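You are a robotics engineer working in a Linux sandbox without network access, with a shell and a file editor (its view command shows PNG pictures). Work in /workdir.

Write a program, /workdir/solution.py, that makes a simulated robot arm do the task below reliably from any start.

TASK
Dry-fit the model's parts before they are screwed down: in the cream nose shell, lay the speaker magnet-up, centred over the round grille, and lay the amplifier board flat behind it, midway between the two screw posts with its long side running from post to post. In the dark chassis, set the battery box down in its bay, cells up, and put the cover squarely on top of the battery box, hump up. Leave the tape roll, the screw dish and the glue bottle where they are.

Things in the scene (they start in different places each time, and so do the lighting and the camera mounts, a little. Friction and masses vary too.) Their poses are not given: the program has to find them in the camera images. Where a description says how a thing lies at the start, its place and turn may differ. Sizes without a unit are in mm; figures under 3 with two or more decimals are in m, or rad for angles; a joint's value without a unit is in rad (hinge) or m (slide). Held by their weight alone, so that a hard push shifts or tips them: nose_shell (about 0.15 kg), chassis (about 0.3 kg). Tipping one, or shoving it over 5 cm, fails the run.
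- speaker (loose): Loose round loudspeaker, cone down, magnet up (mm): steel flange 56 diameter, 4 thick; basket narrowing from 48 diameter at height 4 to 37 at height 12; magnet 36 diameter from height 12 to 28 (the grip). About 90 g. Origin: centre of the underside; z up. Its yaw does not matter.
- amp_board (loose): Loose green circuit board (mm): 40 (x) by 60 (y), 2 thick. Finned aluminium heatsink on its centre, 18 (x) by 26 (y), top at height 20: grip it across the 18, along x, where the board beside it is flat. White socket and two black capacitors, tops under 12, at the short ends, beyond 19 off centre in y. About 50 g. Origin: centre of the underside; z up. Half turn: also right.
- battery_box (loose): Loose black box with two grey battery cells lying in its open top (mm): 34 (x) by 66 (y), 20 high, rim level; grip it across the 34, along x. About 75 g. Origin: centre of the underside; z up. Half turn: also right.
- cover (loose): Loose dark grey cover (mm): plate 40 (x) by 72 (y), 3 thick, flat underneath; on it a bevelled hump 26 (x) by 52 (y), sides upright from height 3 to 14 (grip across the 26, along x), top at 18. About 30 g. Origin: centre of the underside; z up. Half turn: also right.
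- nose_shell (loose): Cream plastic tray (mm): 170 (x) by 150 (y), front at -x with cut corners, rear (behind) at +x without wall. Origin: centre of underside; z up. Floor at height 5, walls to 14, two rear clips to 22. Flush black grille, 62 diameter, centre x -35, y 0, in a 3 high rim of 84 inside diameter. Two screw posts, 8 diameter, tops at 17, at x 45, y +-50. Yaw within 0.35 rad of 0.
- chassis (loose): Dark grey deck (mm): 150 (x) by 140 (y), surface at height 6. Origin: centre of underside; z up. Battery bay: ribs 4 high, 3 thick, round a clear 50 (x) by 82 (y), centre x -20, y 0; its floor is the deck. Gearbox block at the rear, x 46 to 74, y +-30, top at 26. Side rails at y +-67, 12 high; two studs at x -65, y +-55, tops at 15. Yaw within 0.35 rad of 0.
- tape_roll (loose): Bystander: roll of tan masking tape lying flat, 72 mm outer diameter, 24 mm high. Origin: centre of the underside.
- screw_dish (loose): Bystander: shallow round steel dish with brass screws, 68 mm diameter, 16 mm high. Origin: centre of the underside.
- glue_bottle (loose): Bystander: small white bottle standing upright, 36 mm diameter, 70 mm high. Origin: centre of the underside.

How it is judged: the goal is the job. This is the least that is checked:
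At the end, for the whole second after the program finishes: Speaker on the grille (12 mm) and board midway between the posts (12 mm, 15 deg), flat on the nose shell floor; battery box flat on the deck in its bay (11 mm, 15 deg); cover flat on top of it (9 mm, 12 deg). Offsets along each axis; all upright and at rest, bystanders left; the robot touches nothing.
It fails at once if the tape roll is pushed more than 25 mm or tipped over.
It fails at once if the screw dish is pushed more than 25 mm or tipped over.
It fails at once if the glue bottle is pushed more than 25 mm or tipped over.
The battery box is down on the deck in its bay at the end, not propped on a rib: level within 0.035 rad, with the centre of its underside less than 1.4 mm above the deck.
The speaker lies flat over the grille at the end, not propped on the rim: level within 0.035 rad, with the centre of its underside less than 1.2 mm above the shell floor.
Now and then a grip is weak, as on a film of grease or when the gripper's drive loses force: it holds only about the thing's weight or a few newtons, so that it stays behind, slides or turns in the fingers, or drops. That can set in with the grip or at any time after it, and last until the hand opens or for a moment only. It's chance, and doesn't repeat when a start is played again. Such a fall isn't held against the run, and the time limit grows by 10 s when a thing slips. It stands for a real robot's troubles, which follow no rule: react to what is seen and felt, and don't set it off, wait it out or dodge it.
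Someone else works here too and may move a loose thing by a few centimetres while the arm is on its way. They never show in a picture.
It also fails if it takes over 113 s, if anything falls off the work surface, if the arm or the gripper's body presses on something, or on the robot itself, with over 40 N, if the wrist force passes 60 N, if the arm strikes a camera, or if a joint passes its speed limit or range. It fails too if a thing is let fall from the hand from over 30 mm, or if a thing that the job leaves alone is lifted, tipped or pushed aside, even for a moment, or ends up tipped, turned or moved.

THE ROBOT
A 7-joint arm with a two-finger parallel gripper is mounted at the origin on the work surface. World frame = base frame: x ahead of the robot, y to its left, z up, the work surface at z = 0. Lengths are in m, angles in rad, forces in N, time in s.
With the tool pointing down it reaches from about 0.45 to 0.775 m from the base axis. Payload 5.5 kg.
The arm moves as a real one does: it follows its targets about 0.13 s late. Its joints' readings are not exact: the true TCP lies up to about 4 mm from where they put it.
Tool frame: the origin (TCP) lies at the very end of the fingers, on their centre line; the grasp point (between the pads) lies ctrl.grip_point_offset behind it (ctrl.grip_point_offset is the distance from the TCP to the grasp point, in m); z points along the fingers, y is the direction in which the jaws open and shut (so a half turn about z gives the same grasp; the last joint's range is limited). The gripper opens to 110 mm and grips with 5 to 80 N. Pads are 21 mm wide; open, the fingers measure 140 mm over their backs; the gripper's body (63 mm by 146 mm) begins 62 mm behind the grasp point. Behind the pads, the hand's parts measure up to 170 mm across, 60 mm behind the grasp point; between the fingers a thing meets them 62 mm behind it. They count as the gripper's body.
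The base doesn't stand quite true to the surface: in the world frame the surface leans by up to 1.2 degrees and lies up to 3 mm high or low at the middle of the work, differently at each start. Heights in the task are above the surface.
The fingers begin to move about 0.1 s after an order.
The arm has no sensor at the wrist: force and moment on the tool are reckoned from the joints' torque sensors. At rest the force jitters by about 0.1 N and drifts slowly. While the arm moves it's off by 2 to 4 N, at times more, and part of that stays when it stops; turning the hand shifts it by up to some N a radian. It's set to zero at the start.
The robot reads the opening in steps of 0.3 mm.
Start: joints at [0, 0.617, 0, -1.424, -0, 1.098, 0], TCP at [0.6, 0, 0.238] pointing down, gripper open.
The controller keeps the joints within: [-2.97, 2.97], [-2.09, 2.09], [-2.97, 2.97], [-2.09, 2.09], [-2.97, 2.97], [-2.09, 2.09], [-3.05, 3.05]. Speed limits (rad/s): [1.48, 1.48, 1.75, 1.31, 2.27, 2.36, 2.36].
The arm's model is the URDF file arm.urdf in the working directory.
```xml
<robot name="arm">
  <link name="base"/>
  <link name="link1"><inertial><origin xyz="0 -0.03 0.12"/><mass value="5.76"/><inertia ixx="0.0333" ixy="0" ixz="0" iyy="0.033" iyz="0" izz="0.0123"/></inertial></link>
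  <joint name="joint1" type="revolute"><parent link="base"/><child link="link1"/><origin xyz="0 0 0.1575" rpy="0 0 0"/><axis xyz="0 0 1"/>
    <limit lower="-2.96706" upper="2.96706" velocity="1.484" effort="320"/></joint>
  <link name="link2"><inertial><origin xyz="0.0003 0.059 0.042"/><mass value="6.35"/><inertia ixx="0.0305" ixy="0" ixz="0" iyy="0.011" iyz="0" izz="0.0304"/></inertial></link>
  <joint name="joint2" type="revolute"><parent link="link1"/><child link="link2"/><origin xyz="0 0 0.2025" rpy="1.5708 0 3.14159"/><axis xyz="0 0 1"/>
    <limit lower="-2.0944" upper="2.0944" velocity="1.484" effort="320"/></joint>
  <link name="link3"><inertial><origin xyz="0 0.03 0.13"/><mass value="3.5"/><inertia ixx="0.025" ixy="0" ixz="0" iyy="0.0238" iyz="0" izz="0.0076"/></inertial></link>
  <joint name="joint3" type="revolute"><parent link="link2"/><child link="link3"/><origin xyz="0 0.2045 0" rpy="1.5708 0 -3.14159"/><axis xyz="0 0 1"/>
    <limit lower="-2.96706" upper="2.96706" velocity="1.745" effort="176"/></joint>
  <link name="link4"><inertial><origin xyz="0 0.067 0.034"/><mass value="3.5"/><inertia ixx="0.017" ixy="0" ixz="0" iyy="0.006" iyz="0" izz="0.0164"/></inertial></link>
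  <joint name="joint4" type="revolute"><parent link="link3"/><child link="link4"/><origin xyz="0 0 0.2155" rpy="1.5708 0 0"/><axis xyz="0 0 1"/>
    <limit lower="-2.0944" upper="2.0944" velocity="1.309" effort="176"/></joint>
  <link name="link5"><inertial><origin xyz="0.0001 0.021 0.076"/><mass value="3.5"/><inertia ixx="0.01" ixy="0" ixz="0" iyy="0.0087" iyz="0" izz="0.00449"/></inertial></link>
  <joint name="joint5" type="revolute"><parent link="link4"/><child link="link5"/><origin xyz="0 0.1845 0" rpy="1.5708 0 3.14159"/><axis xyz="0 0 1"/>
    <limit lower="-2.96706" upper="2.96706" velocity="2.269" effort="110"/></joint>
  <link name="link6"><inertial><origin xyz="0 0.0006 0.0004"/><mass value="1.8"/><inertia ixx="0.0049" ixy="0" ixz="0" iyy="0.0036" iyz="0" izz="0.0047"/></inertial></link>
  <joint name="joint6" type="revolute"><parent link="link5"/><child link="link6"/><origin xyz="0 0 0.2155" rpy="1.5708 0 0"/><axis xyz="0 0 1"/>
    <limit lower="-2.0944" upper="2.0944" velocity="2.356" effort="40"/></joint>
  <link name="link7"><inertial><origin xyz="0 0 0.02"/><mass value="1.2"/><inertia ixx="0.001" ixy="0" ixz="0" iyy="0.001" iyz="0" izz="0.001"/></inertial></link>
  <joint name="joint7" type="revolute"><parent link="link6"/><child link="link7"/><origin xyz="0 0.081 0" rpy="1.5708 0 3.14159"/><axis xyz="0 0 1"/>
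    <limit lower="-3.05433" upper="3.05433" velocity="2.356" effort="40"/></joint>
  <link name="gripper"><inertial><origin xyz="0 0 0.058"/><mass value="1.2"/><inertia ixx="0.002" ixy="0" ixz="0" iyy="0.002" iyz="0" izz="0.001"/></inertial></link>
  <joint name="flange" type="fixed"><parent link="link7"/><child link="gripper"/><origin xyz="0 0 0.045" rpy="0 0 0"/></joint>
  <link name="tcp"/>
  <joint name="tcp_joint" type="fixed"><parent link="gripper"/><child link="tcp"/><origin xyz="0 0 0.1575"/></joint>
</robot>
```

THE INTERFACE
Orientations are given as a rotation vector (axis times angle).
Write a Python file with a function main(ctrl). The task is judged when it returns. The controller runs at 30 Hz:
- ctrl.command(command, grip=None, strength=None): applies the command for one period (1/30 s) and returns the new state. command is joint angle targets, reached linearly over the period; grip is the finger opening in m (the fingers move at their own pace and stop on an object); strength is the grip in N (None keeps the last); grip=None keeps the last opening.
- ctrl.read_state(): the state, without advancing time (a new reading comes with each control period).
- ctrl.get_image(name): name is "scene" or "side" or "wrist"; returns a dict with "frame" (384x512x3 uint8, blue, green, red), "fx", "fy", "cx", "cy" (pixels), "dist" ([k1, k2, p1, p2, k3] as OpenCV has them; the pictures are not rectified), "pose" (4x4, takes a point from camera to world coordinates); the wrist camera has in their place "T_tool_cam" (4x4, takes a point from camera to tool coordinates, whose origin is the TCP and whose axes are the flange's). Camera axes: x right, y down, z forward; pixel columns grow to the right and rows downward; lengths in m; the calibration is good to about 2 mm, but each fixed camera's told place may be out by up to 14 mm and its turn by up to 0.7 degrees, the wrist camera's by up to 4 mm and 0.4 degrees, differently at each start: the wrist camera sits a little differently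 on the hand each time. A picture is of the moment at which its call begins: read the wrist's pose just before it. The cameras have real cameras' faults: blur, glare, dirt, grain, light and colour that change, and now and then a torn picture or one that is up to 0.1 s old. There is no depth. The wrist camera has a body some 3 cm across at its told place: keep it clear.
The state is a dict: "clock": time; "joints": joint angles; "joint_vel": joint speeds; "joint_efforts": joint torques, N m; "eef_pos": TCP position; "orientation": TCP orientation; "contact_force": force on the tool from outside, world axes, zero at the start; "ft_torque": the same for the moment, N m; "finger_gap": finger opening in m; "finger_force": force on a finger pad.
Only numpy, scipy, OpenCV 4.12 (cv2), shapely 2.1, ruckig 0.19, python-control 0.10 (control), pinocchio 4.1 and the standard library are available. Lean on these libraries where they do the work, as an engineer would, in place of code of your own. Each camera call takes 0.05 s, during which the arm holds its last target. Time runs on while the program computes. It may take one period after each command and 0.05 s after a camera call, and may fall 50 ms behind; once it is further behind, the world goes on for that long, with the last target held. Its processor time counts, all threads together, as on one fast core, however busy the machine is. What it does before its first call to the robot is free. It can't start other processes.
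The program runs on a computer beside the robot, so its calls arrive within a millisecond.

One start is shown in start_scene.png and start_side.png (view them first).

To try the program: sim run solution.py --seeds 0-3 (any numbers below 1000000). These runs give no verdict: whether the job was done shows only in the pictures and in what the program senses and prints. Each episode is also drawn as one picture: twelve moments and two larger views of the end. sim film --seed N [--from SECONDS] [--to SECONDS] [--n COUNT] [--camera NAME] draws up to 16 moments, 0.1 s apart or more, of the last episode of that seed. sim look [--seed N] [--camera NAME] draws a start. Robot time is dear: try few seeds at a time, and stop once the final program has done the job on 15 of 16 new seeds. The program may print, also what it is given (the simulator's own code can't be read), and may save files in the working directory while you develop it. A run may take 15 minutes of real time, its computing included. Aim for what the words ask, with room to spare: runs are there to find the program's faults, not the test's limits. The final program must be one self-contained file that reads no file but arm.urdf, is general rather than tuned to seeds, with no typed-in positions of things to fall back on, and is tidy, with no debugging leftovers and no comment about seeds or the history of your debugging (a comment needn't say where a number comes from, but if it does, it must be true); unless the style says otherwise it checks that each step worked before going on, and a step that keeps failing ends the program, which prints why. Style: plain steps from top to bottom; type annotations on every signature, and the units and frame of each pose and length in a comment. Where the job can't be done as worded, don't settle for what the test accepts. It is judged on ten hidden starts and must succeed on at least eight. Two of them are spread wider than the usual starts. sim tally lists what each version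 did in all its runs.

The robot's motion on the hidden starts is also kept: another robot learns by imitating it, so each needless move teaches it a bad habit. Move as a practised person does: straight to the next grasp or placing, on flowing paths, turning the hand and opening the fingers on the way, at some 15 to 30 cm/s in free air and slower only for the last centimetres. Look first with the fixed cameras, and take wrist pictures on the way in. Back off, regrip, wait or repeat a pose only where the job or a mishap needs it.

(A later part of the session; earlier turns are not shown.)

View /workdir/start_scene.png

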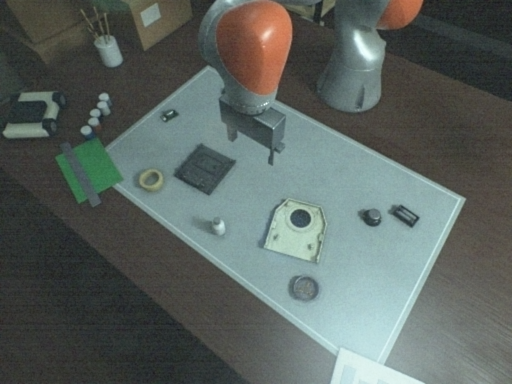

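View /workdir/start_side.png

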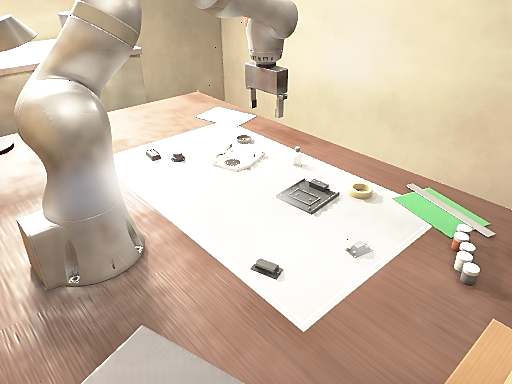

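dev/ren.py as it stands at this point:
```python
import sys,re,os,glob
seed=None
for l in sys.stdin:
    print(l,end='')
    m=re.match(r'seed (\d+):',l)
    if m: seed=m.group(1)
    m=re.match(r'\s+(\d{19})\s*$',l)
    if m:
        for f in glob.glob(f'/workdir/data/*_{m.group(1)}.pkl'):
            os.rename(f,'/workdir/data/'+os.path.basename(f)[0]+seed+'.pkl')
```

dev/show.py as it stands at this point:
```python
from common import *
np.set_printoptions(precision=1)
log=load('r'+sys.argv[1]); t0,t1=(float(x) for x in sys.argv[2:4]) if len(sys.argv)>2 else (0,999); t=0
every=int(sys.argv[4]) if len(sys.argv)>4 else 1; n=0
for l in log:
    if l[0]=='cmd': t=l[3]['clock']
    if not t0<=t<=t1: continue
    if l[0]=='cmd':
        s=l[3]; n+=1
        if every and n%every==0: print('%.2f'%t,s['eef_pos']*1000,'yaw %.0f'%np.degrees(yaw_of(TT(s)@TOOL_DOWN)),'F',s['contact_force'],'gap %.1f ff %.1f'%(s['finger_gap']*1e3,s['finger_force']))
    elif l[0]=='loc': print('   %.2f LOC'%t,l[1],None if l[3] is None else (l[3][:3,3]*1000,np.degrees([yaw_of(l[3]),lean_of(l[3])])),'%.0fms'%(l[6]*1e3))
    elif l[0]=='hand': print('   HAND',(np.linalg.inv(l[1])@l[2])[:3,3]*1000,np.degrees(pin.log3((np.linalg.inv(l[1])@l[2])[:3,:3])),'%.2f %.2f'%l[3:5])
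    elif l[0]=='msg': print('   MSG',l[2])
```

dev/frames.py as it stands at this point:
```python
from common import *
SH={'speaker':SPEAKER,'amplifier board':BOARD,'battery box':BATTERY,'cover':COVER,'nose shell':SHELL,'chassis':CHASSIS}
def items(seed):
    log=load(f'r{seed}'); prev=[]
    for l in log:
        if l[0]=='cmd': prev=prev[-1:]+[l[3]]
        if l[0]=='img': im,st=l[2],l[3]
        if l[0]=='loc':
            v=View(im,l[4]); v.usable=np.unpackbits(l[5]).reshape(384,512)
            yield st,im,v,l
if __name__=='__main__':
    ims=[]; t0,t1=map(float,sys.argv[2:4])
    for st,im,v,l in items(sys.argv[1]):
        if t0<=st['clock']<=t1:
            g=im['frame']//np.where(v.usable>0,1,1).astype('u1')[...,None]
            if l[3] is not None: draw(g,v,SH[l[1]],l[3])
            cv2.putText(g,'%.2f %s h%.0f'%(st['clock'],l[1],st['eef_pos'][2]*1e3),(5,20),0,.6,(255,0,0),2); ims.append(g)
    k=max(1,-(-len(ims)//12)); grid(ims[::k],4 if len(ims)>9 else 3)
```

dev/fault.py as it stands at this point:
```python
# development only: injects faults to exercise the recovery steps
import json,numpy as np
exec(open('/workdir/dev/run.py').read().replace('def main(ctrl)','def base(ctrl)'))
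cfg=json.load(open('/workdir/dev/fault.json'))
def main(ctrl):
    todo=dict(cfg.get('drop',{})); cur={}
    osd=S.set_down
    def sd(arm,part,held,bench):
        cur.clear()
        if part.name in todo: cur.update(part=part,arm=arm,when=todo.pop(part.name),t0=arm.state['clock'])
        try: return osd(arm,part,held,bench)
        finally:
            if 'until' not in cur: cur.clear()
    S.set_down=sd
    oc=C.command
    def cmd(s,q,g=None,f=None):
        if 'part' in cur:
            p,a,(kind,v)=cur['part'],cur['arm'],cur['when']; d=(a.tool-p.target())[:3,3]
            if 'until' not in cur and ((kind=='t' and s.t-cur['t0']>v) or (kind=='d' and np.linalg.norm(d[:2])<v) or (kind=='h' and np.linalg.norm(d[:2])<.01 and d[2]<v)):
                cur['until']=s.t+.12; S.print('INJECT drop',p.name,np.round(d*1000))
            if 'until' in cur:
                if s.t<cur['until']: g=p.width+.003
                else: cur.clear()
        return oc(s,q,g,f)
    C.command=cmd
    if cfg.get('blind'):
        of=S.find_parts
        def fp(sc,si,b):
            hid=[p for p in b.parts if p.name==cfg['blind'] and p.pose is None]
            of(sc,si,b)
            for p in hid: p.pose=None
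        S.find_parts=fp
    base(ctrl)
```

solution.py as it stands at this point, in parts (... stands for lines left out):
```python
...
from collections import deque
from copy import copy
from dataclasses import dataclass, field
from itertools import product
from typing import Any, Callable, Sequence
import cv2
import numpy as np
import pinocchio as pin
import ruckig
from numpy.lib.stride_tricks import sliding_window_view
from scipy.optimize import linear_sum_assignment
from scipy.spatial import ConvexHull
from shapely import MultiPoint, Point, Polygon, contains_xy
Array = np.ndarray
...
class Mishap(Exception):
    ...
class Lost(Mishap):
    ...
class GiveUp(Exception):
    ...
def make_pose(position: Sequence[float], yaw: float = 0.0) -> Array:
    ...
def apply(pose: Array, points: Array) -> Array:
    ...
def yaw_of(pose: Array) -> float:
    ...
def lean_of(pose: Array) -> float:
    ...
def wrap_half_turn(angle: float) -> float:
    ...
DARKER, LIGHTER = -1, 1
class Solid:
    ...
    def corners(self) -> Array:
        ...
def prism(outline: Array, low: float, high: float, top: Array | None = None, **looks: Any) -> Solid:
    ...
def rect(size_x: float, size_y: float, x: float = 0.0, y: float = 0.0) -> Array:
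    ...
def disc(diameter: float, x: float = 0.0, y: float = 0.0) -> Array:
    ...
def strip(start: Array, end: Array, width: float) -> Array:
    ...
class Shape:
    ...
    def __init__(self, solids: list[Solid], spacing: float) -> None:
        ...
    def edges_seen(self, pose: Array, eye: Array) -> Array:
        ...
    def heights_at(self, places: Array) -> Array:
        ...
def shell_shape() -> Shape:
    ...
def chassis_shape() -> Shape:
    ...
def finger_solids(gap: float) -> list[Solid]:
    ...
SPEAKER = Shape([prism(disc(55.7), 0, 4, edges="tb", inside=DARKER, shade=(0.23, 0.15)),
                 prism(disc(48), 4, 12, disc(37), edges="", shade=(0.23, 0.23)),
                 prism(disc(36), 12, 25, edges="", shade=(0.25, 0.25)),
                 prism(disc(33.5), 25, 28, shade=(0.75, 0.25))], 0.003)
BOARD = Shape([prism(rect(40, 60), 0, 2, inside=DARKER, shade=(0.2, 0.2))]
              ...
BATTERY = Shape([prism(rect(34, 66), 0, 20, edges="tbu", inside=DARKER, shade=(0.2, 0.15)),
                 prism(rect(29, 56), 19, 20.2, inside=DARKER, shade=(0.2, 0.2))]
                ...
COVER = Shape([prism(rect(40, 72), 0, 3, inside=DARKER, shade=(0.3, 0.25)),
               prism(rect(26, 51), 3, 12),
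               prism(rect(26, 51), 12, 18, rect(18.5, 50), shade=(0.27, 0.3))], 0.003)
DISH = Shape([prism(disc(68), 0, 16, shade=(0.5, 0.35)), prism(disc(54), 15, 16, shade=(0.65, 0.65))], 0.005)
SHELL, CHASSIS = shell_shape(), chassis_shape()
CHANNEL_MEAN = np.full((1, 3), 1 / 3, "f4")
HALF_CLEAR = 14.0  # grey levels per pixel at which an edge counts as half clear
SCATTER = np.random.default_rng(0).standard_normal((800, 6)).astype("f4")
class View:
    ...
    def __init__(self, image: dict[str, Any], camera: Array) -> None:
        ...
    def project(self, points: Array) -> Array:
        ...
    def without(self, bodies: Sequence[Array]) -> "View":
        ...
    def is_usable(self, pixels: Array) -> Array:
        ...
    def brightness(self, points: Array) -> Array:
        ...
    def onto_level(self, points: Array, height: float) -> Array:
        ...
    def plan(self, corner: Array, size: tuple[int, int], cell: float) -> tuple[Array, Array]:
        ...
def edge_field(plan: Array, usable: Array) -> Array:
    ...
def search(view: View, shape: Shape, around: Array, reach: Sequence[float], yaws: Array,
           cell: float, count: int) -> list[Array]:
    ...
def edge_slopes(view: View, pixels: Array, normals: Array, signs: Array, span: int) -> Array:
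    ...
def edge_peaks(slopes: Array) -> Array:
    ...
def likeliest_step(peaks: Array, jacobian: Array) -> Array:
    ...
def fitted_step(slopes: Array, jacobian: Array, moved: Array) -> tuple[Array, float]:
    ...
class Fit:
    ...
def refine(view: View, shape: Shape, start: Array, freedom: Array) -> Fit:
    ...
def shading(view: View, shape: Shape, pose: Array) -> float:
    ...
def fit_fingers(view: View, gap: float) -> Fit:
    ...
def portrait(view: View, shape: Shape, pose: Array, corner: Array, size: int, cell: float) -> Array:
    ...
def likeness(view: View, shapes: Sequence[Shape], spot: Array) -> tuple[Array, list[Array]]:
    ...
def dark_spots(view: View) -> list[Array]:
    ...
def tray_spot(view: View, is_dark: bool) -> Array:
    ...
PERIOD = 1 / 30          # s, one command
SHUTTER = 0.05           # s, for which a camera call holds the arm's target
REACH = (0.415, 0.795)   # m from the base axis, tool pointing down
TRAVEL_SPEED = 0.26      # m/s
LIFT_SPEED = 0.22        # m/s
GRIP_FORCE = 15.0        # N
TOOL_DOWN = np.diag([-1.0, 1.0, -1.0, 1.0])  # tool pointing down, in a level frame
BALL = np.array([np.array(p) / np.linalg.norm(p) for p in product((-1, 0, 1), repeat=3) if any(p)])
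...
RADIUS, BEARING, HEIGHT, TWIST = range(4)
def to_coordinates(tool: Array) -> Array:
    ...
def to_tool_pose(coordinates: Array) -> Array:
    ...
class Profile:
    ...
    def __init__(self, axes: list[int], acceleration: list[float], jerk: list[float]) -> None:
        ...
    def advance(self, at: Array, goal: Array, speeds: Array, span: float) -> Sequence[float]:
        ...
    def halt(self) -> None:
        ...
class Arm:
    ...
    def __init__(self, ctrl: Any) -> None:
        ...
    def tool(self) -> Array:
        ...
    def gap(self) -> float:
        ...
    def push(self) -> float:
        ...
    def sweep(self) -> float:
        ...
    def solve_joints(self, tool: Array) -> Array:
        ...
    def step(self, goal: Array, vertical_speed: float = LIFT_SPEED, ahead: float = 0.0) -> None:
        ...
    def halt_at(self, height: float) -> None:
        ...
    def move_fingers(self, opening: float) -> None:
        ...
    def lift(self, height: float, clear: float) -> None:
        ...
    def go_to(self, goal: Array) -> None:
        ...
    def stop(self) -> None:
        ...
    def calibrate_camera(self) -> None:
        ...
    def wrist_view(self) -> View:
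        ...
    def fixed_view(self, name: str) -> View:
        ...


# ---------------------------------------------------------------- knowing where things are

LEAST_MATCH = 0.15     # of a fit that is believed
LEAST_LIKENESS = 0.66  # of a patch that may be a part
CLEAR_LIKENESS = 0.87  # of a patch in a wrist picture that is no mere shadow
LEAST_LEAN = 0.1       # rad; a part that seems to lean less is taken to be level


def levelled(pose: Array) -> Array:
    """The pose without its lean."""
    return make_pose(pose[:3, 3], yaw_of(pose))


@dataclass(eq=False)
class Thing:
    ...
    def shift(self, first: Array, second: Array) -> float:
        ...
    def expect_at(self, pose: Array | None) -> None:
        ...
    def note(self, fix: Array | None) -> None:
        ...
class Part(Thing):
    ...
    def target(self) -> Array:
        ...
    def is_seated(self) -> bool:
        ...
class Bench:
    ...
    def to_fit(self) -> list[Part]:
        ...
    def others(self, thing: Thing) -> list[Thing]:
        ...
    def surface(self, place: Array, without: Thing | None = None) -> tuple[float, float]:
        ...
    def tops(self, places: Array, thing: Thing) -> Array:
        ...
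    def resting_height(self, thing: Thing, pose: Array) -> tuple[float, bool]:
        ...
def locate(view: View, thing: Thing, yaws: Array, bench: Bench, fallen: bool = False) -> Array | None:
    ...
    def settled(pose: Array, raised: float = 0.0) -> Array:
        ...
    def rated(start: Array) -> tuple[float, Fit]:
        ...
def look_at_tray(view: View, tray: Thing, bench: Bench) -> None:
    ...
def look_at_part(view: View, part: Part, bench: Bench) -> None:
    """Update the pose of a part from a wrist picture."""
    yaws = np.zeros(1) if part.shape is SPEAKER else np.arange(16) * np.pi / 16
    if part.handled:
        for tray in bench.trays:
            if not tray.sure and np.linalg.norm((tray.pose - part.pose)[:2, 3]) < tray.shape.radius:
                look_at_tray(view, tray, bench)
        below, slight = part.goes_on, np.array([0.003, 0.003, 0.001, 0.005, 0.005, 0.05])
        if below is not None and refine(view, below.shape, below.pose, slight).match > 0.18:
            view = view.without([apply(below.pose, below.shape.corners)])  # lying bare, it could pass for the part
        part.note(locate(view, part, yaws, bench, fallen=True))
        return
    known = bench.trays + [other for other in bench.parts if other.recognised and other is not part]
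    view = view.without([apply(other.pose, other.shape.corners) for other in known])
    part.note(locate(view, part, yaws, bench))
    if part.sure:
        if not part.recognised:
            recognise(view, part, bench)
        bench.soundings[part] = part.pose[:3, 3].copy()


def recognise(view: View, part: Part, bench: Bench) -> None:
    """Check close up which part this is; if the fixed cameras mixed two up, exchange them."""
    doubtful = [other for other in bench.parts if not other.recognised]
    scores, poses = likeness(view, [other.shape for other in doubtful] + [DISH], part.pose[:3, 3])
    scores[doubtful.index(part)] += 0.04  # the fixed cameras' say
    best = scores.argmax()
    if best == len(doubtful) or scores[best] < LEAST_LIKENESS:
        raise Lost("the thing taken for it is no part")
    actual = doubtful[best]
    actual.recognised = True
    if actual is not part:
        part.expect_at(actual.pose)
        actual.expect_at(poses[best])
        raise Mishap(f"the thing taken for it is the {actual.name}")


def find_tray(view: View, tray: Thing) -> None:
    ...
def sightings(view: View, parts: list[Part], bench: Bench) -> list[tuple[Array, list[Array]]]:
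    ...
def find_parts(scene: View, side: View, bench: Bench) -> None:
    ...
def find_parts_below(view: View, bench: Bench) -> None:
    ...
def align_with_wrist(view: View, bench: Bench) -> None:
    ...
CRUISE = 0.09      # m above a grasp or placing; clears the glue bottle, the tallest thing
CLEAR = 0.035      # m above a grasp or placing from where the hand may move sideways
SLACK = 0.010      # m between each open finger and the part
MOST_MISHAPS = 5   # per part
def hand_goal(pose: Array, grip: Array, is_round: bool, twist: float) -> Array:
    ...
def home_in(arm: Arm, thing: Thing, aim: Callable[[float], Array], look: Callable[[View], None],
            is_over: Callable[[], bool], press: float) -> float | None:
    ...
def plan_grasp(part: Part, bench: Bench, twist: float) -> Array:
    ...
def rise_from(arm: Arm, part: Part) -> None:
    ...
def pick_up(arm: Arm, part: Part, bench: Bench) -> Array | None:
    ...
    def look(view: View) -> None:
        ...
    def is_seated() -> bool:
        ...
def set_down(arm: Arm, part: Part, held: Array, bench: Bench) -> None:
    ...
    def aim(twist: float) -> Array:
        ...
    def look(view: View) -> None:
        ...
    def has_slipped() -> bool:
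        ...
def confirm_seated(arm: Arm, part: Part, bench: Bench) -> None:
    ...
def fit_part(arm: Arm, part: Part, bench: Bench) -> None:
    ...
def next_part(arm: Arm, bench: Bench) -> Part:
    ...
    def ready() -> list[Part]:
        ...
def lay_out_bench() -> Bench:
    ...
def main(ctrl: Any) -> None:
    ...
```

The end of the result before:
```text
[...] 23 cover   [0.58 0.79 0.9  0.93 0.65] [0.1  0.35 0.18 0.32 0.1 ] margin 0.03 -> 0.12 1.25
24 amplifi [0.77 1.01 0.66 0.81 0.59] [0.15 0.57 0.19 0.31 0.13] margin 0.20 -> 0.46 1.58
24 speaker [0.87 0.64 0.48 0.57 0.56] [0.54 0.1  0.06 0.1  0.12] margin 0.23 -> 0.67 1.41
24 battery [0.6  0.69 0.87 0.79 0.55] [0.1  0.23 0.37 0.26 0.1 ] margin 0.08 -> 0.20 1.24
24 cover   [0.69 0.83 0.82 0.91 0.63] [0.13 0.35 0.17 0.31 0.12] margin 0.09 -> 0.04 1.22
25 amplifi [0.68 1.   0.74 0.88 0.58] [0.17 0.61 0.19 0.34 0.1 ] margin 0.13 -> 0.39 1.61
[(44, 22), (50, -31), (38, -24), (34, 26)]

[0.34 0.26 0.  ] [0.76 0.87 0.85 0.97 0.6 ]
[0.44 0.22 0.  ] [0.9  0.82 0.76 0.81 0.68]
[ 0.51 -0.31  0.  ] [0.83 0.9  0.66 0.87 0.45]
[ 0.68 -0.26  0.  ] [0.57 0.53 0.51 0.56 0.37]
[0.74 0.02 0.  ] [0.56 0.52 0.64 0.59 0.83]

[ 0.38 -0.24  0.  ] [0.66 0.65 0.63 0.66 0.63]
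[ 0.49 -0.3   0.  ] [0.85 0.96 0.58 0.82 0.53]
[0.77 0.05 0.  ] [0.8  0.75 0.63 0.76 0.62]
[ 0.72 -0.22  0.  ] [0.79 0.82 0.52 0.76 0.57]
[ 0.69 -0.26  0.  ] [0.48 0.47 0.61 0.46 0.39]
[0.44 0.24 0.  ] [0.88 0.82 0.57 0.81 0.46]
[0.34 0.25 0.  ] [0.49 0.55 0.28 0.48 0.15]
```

```bash
cd /workdir && export OMP_NUM_THREADS=1 OPENBLAS_NUM_THREADS=1; python3 - <<'E'
exec(open('dev/ed.py').read())
between('''    scores, poses = likeness(view, [other.shape for other in doubtful]''','''    actual = doubtful[best]''','''    shapes = [other.shape for other in doubtful] + [DISH]
    scores, poses = likeness(view, shapes, part.pose[:3, 3])
    scores += [refine(view, shape, pose, SLIGHTLY).match / 2 for shape, pose in zip(shapes, poses)]
    scores[doubtful.index(part)] += 0.06  # the fixed cameras' say
    best = scores.argmax()
    if best == len(doubtful) or scores[best] < LEAST_LIKENESS + LEAST_MATCH:
        raise Lost("the thing taken for it is no part")
''')
rep('''        below, slight = part.goes_on, np.array([0.003, 0.003, 0.001, 0.005, 0.005, 0.05])
        if below is not None and refine(view, below.shape, below.pose, slight).match > 0.18:''','''        below = part.goes_on
        if below is not None and refine(view, below.shape, below.pose, SLIGHTLY).match > 0.18:''')
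rep('''taken to be level
''','''taken to be level
SLIGHTLY = np.array([0.004, 0.004, 0.002, 0.01, 0.01, 0.1])  # freedom of a nearly known pose, see refine()
''')
save()
r=open('dev/fault.py').read()
r=r.replace("    base(ctrl)","""    if cfg.get('decoy'):
        of=S.find_parts; done=[]
        def fp(sc,si,b):
            of(sc,si,b)
            if done: return
            done.append(1)
            v=sc.without([S.apply(t.pose,t.shape.corners) for t in b.trays+b.parts if t.pose is not None])
            F=[S.likeness(v,[S.COVER,S.DISH],s) for s in S.dark_spots(v)[:9]]
            for k,j in((3,0),(2,1)):
                f=max(F,key=lambda f:f[0][j]-.5*f[0][1-j])
                if f[0][j]>.7: b.parts[k].pose=f[1][j]; S.print('INJECT decoy',b.parts[k].name,f[0],f[1][j][:2,3])
        S.find_parts=fp
    base(ctrl)""")
open('dev/fault.py','w').write(r)
E
echo '{"decoy":1}' > dev/fault.json; sim run dev/fault.py --seeds 20,22,25 | python3 dev/ren.py
```

```text
seed 20: ran (38.21 s, 0.17 s of it while the program computed)
  peaks (forces smoothed over 0.04 s; joint_speed as a share of its limit): {'wrist_N': 20.29, 'joint_speed': 0.75}; upsets: ['speaker was moved 26 mm at 0.9 s']
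  printed:
    0.0 INJECT decoy cover [0.81138706 0.4923715 ] [ 0.762 -0.075]
    7.8 speaker: seated, seen -0.7 mm and -0.1 mm off centre
    14.9 amplifier board: seated, seen -0.1 mm and -0.3 mm off centre
    23.4 battery box: seated, seen -0.1 mm and +0.2 mm off centre
    27.4 cover: the wrist camera cannot make out the cover
    36.0 cover: seated, seen -0.8 mm and +0.9 mm off centre
    36.4 All four parts are fitted.
    1799226072776017204
seed 22: ran (36.66 s, 0.12 s of it while the program computed)
  peaks (forces smoothed over 0.04 s; joint_speed as a share of its limit): {'wrist_N': 25.19, 'joint_speed': 0.75}
  printed:
    0.0 INJECT decoy cover [0.8603819  0.66534907] [0.379 0.629]
    7.0 speaker: seated, seen +3.3 mm and +1.8 mm off centre
    14.7 battery box: seated, seen -0.2 mm and -0.6 mm off centre
    21.6 amplifier board: seated, seen +0.1 mm and -1.4 mm off centre
    26.4 cover: the thing taken for it is no part
    34.5 cover: seated, seen -1.0 mm and +0.5 mm off centre
    34.9 All four parts are fitted.
    1799226069808934731
seed 25: ran (38.46 s, 0.16 s of it while the program computed)
  peaks (forces smoothed over 0.04 s; joint_speed as a share of its limit): {'wrist_N': 26.75, 'joint_speed': 0.7}
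  printed:
    0.0 INJECT decoy cover [0.80768114 0.51024705] [ 0.726 -0.105]
    7.1 amplifier board: seated, seen +0.1 mm and +0.7 mm off centre
    16.6 battery box: seated, seen +0.3 mm and +6.6 mm off centre
    24.5 speaker: seated, seen -3.4 mm and +0.3 mm off centre
    28.9 cover: the wrist camera cannot make out the cover
    36.2 cover: seated, seen -0.7 mm and +3.9 mm off centre
    36.6 All four parts are fitted.
    1799226076903009858
seed 20 drawn, picture: /workdir/pics/film_44_20.png
seed 22 drawn, picture: /workdir/pics/film_44_22.png
seed 25 drawn, picture: /workdir/pics/film_44_25.png
3 run
```

```bash
cd /workdir && export OMP_NUM_THREADS=1 OPENBLAS_NUM_THREADS=1; python3 dev/show.py 25 7.2 17 0; python3 dev/show.py 25 33 37 0;  python3 dev/frames.py 25 33 37; cp pics/r.png pics/r2.png; python3 dev/frames.py 25 9.5 17
```

View /workdir/pics/r.png

View /workdir/pics/r2.png

```text
   9.18 LOC battery box None 75ms
   9.36 LOC battery box (array([328.4, 335.9,   3.1]), array([168.3,   0. ])) 62ms
   9.54 LOC battery box (array([329.6, 335.9,   4.1]), array([-11.4,   0. ])) 76ms
   MSG likeness [0.57 0.86 0.8  0.73]
   9.72 LOC battery box (array([329.3, 334. ,  -1. ]), array([-11.3,   0. ])) 74ms
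   9.91 LOC battery box (array([329.6, 334.6,   1.3]), array([168.5,   0. ])) 80ms
   10.09 LOC battery box (array([329.7, 334.9,   2.7]), array([168.5,   0. ])) 76ms
   10.28 LOC battery box (array([329.9, 334.7,   2.2]), array([-11.5,   0. ])) 72ms
   10.46 LOC battery box (array([329.5, 334.2,   0.4]), array([168.3,   0. ])) 64ms
   13.97 LOC chassis None 68ms
   14.16 LOC chassis (array([ 468.6, -146.2,    5.4]), array([11.3,  0. ])) 75ms
   14.57 LOC chassis (array([ 469. , -145.5,    6.3]), array([11.4,  0. ])) 82ms
   14.82 LOC chassis None 68ms
   15.01 LOC chassis (array([ 467.7, -146.1,    2.3]), array([11.6,  0. ])) 63ms
   15.19 LOC chassis (array([ 468.4, -146. ,    5.3]), array([11.3,  0. ])) 67ms
   15.38 LOC chassis (array([ 468.4, -146. ,    5.6]), array([11.3,  0. ])) 64ms
   15.56 LOC chassis (array([ 468.6, -145.8,    5.9]), array([11.3,  0. ])) 47ms
   15.74 LOC chassis (array([ 468.7, -145.9,    6.3]), array([11.4,  0. ])) 47ms
   16.62 LOC battery box (array([ 447.9, -142.8,   13.5]), array([11.5,  0. ])) 66ms
   16.62 LOC battery box (array([ 448. , -143.3,   11.8]), array([11.4,  0. ])) 55ms
   MSG battery box: seated, seen +0.3 mm and +6.6 mm off centre
   34.26 LOC chassis None 83ms
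   34.44 LOC chassis (array([ 468.4, -146.1,    3.7]), array([11.7,  0. ])) 51ms
   34.62 LOC chassis (array([ 468.4, -145.7,    5.6]), array([11.2,  0. ])) 51ms
   34.81 LOC chassis (array([ 468.4, -145.6,    4.6]), array([11.3,  0. ])) 41ms
   34.99 LOC chassis (array([ 468.4, -145.7,    5.1]), array([11.3,  0. ])) 56ms
   35.17 LOC chassis (array([ 468.4, -145.8,    5. ]), array([11.3,  0. ])) 52ms
   35.36 LOC chassis (array([ 468.4, -145.8,    5. ]), array([11.2,  0. ])) 51ms
   35.54 LOC chassis (array([ 468.4, -145.9,    5.3]), array([11.1,  0. ])) 59ms
   36.19 LOC cover (array([ 446.4, -139.5,   31.1]), array([11.1,  0. ])) 48ms
   MSG cover: seated, seen -0.7 mm and +3.9 mm off centre
   MSG All four parts are fitted.
```

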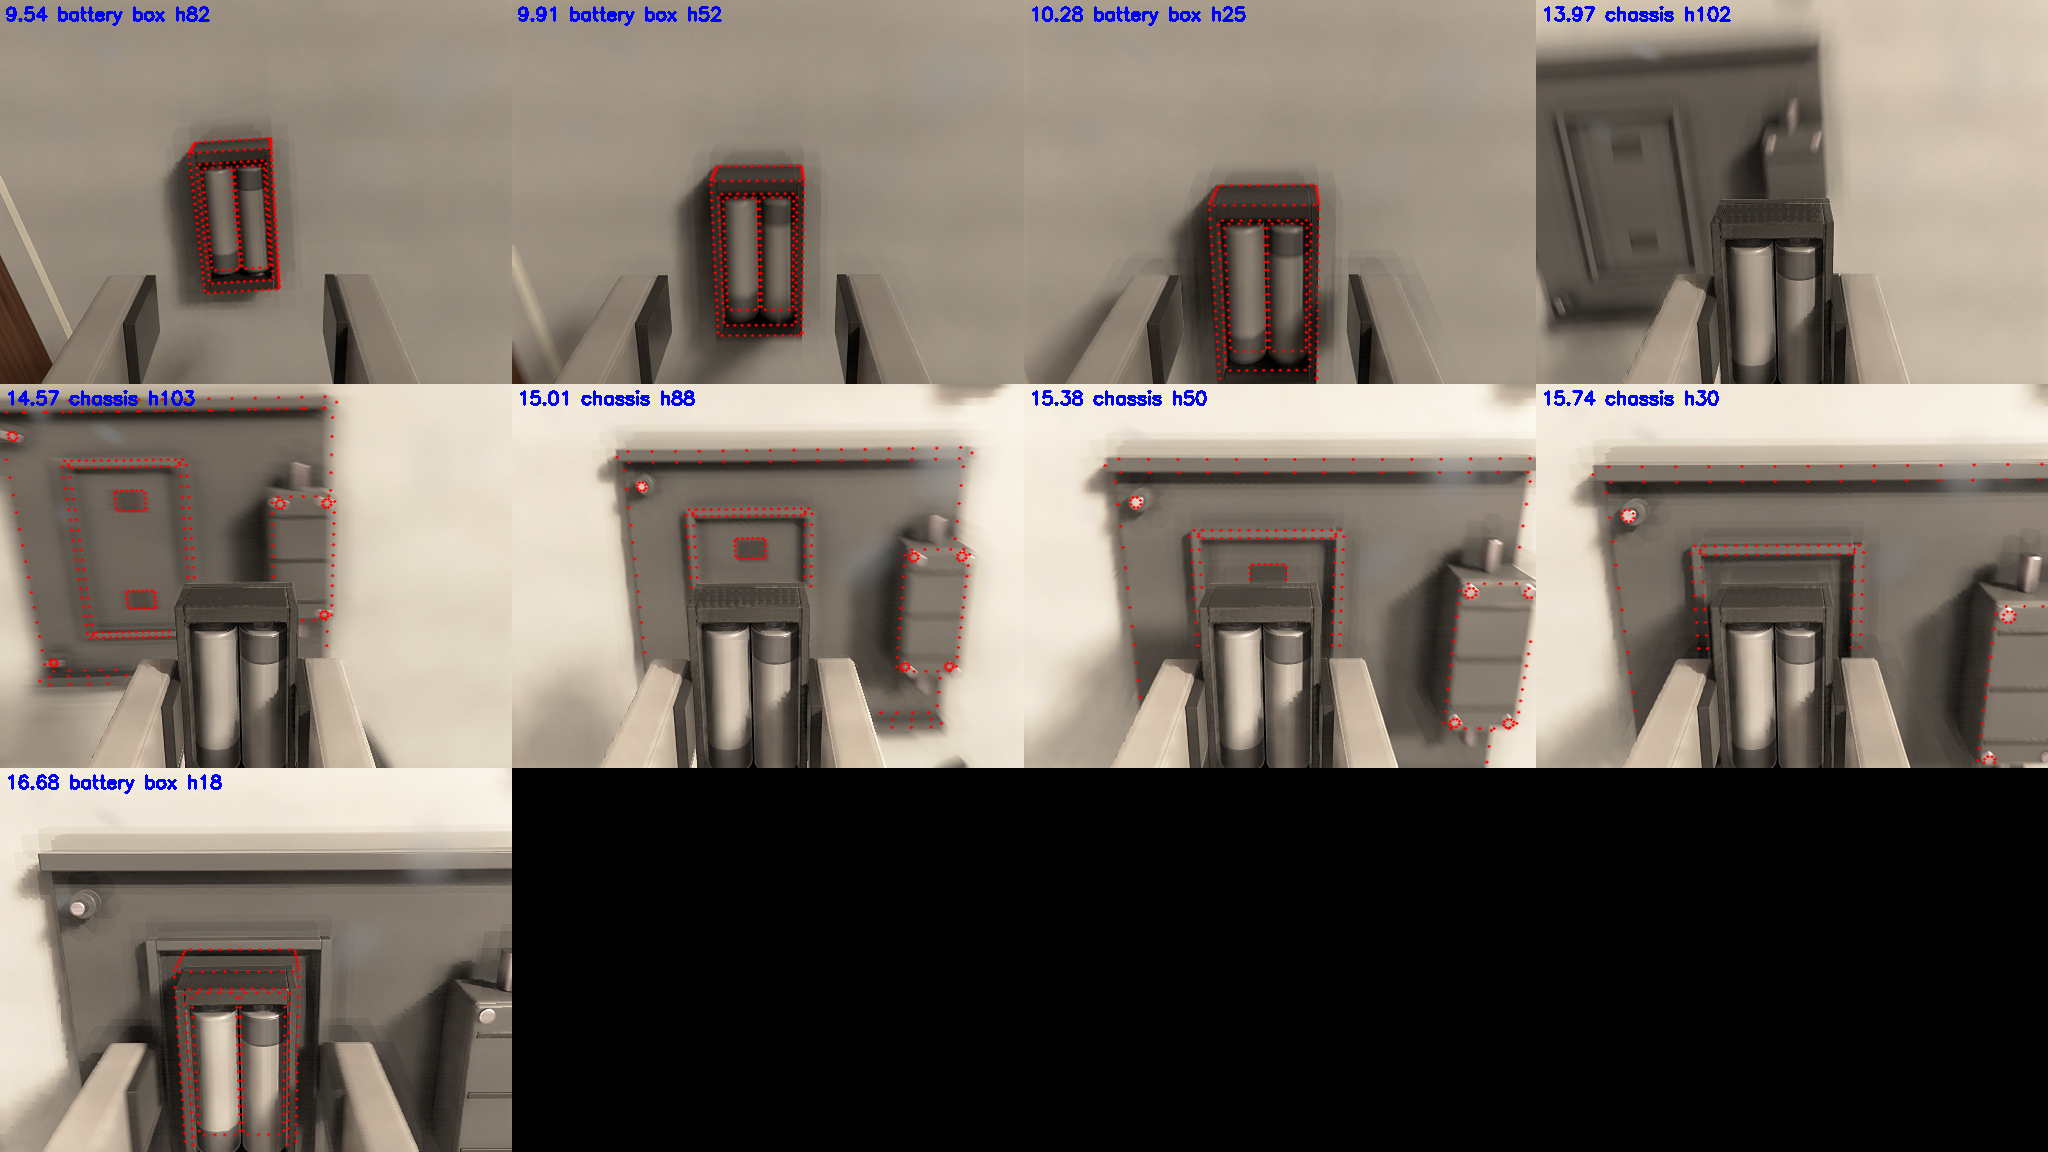

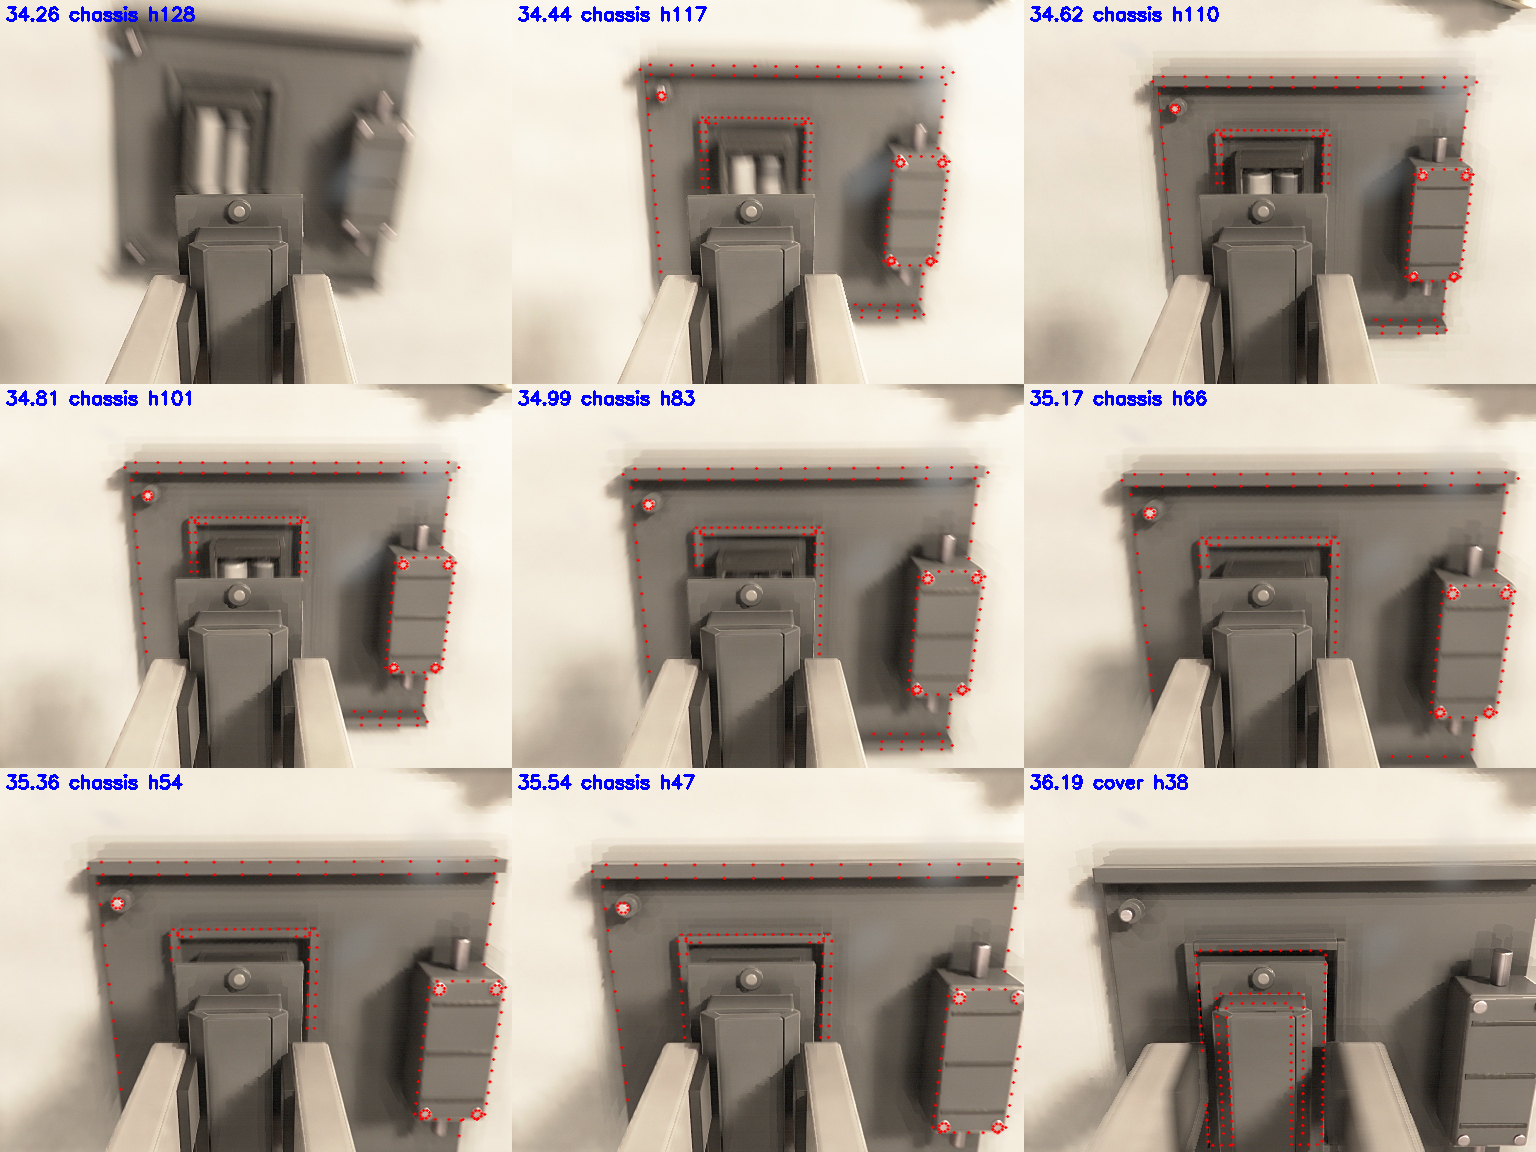

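```bash
cd /workdir && export OMP_NUM_THREADS=1 OPENBLAS_NUM_THREADS=1; cat > dev/t_cf.py <<'E'
from frames import *
T=np.array([.001,.001,.0015,.005,.005,.01])
for sd in sys.argv[1:]:
    last=None
    for st,im,v,l in items(sd):
        if l[1] in('nose shell','chassis'): last=l[1]; continue
        if last and not l[7] and st['eef_pos'][2]<.045 and l[3] is not None:
            sh=SH[l[1]]; f=refine(v,sh,l[2],T); g=refine(v,sh,l[3],T)
            off=[refine(v,sh,l[2]@make_pose([x,y,0]),T).match for x,y in((.008,0),(-.008,0),(0,.008),(0,-.008),(0,.014),(0,-.014))]
            print(sd,l[1][:7].ljust(7),'tight %.2f'%f.match,(np.linalg.inv(l[2])@f.pose)[:3,3]*1e3,'free %.2f'%g.match,(np.linalg.inv(l[2])@l[3])[:3,3]*1e3,np.array(off))
        elif last and st['eef_pos'][2]>.045: last=None
E
python3 dev/t_cf.py 2 20 21 22 23 24 25
cat > dev/t_tv.py <<'E'
from frames import *
class Fake:
    def __init__(s,d): s.d=d
    def read_state(s): return s.d['state']
    def get_image(s,n): return s.d[n][0]
for i in range(26):
    b=lay_out_bench(); a=Arm(Fake(load(f's{i}'))); a.calibrate_camera(); sc=a.fixed_view('scene'); [find_tray(sc,x) for x in b.trays]
    vis=[sc.is_usable(sc.project(apply(t.pose,t.shape.points))).mean() for t in b.trays]; align_with_wrist(a.wrist_view(),b); e=''
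    if i>=20:
        tr={l[1]:l[3] for st,im,v,l in items(i) if l[3] is not None}; e=[(t.pose-tr[t.name])[:2,3]*1e3 for t in b.trays if t.name in tr]
    print(i,np.array(vis),[t in b.soundings for t in b.trays],e)
E
python3 dev/t_tv.py
```

```text
2 amplifi tight 0.56 [-0.16  0.52 -0.09] free 0.57 [-0.16  0.53 -0.13] [0.26 0.27 0.34 0.44 0.35 0.4 ]
2 speaker tight 0.25 [ 0.02 -0.53 -0.25] free 0.23 [-2.13  3.15  2.14] [0.15 0.14 0.21 0.15 0.16 0.11]
2 battery tight 0.27 [ 0.11 -0.16  0.49] free 0.27 [ 0.16 -0.07  0.48] [0.09 0.09 0.23 0.25 0.19 0.22]
2 cover   tight 0.23 [0.16 0.75 0.73] free 0.23 [-0.85 -0.38 -2.08] [0.2  0.18 0.22 0.16 0.17 0.17]
20 speaker tight 0.26 [ 0.21 -0.48  0.65] free 0.27 [ 0.32 -0.59  0.98] [0.12 0.16 0.23 0.17 0.1  0.1 ]
20 amplifi tight 0.51 [ 0.03  0.26 -0.06] free 0.51 [ 0.04  0.26 -0.05] [0.23 0.25 0.32 0.35 0.33 0.37]
20 battery tight 0.35 [ 0.05 -0.31 -0.31] free 0.35 [ 0.1  -0.19  0.17] [0.13 0.17 0.31 0.32 0.25 0.33]
20 cover   tight 0.25 [-0.25 -0.78 -0.45] free 0.28 [-0.76  0.96  3.46] [0.22 0.17 0.22 0.23 0.18 0.22]
21 amplifi tight 0.60 [-0.04  0.68  0.82] free 0.61 [-0.03  0.69  0.95] [0.24 0.28 0.33 0.38 0.32 0.38]
21 speaker tight 0.26 [0.09 0.1  1.76] free 0.25 [ 0.56 -0.21  1.33] [0.15 0.16 0.24 0.18 0.19 0.12]
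22 speaker tight 0.22 [-0.11 -0.26  1.1 ] free 0.23 [-2.32  2.98  0.54] [0.15 0.15 0.22 0.17 0.13 0.1 ]
22 battery tight 0.33 [-0.37 -0.87 -1.23] free 0.31 [0.23 0.55 3.06] [0.18 0.18 0.27 0.29 0.22 0.31]
22 amplifi tight 0.50 [-0.19  0.89  0.53] free 0.50 [-0.11  1.44  1.45] [0.26 0.25 0.35 0.43 0.35 0.35]
22 cover   tight 0.26 [-0.93 -0.15  2.13] free 0.28 [-0.96  0.53  3.54] [0.2  0.18 0.18 0.22 0.19 0.25]
23 amplifi tight 0.57 [-0.02  0.83  0.89] free 0.57 [0.09 0.87 1.05] [0.23 0.26 0.33 0.46 0.33 0.41]
23 battery tight 0.34 [-0.04  0.2   0.12] free 0.34 [0.31 0.66 1.43] [0.1  0.12 0.29 0.29 0.26 0.28]
23 speaker tight 0.27 [-0.   -0.01  1.39] free 0.27 [0.15 0.35 2.45] [0.13 0.17 0.22 0.15 0.14 0.08]
24 amplifi tight 0.48 [ 0.02  0.59 -0.93] free 0.48 [-0.07  0.16 -1.74] [0.23 0.19 0.28 0.27 0.26 0.23]
24 speaker tight 0.24 [-0.13  0.42  0.7 ] free 0.24 [ 0.54 -2.12 -4.  ] [0.11 0.17 0.27 0.16 0.12 0.09]
24 battery tight 0.37 [ 0.32  1.34 -1.39] free 0.37 [ 0.21  1.03 -1.79] [0.14 0.11 0.31 0.33 0.26 0.34]
25 amplifi tight 0.55 [0.07 0.56 1.05] free 0.56 [0.08 0.73 1.42] [0.27 0.25 0.31 0.41 0.35 0.35]
25 battery tight 0.22 [-0.07 -0.57 -2.36] free 0.20 [0.32 7.14 4.46] [0.09 0.11 0.21 0.22 0.16 0.21]
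25 battery tight 0.23 [-0.07 -0.51 -2.33] free 0.21 [0.3  6.59 2.72] [0.1  0.1  0.21 0.23 0.16 0.21]
25 speaker tight 0.29 [ 0.38 -0.25  1.14] free 0.28 [-2.28  2.57  1.3 ] [0.13 0.18 0.26 0.18 0.13 0.13]
25 cover   tight 0.19 [ 0.09  3.2  -1.24] free 0.23 [-0.71  3.88  0.54] [0.14 0.14 0.19 0.16 0.15 0.15]
0 [0.95 1.  ] [True, True] 
1 [1. 1.] [False, True] 
2 [1. 1.] [True, True] 
3 [1.   0.78] [True, True] 
4 [0.98 1.  ] [True, True] 
5 [1.   0.64] [True, True] 
6 [0.98 1.  ] [True, False] 
7 [1.   0.93] [True, True] 
8 [0.88 0.91] [True, True] 
9 [1. 1.] [True, True] 
10 [1. 1.] [False, True] 
11 [0.93 1.  ] [True, True] 
12 [1. 1.] [True, True] 
13 [1.   0.86] [False, True] 
14 [1. 1.] [True, True] 
15 [0.68 1.  ] [True, True] 
16 [1. 1.] [True, True] 
17 [1. 1.] [True, True] 
18 [1. 1.] [True, True] 
19 [1.   0.83] [False, True] 
20 [0.99 1.  ] [True, True] [array([0.04, 1.31]), array([-0.09,  0.99])]
21 [0.99 0.98] [True, True] [array([ 0.03, -1.81])]
22 [1. 1.] [True, True] [array([ 1.38, -0.24]), array([1.43, 0.46])]
23 [1. 1.] [True, True] [array([-1.46, -1.74]), array([-0.53, -1.16])]
24 [1. 1.] [False, True] [array([-1.35, -2.8 ]), array([1.38, 1.59])]
25 [0.95 0.99] [False, True] [array([ 75.88, -10.51]), array([1.6 , 0.93])]
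```

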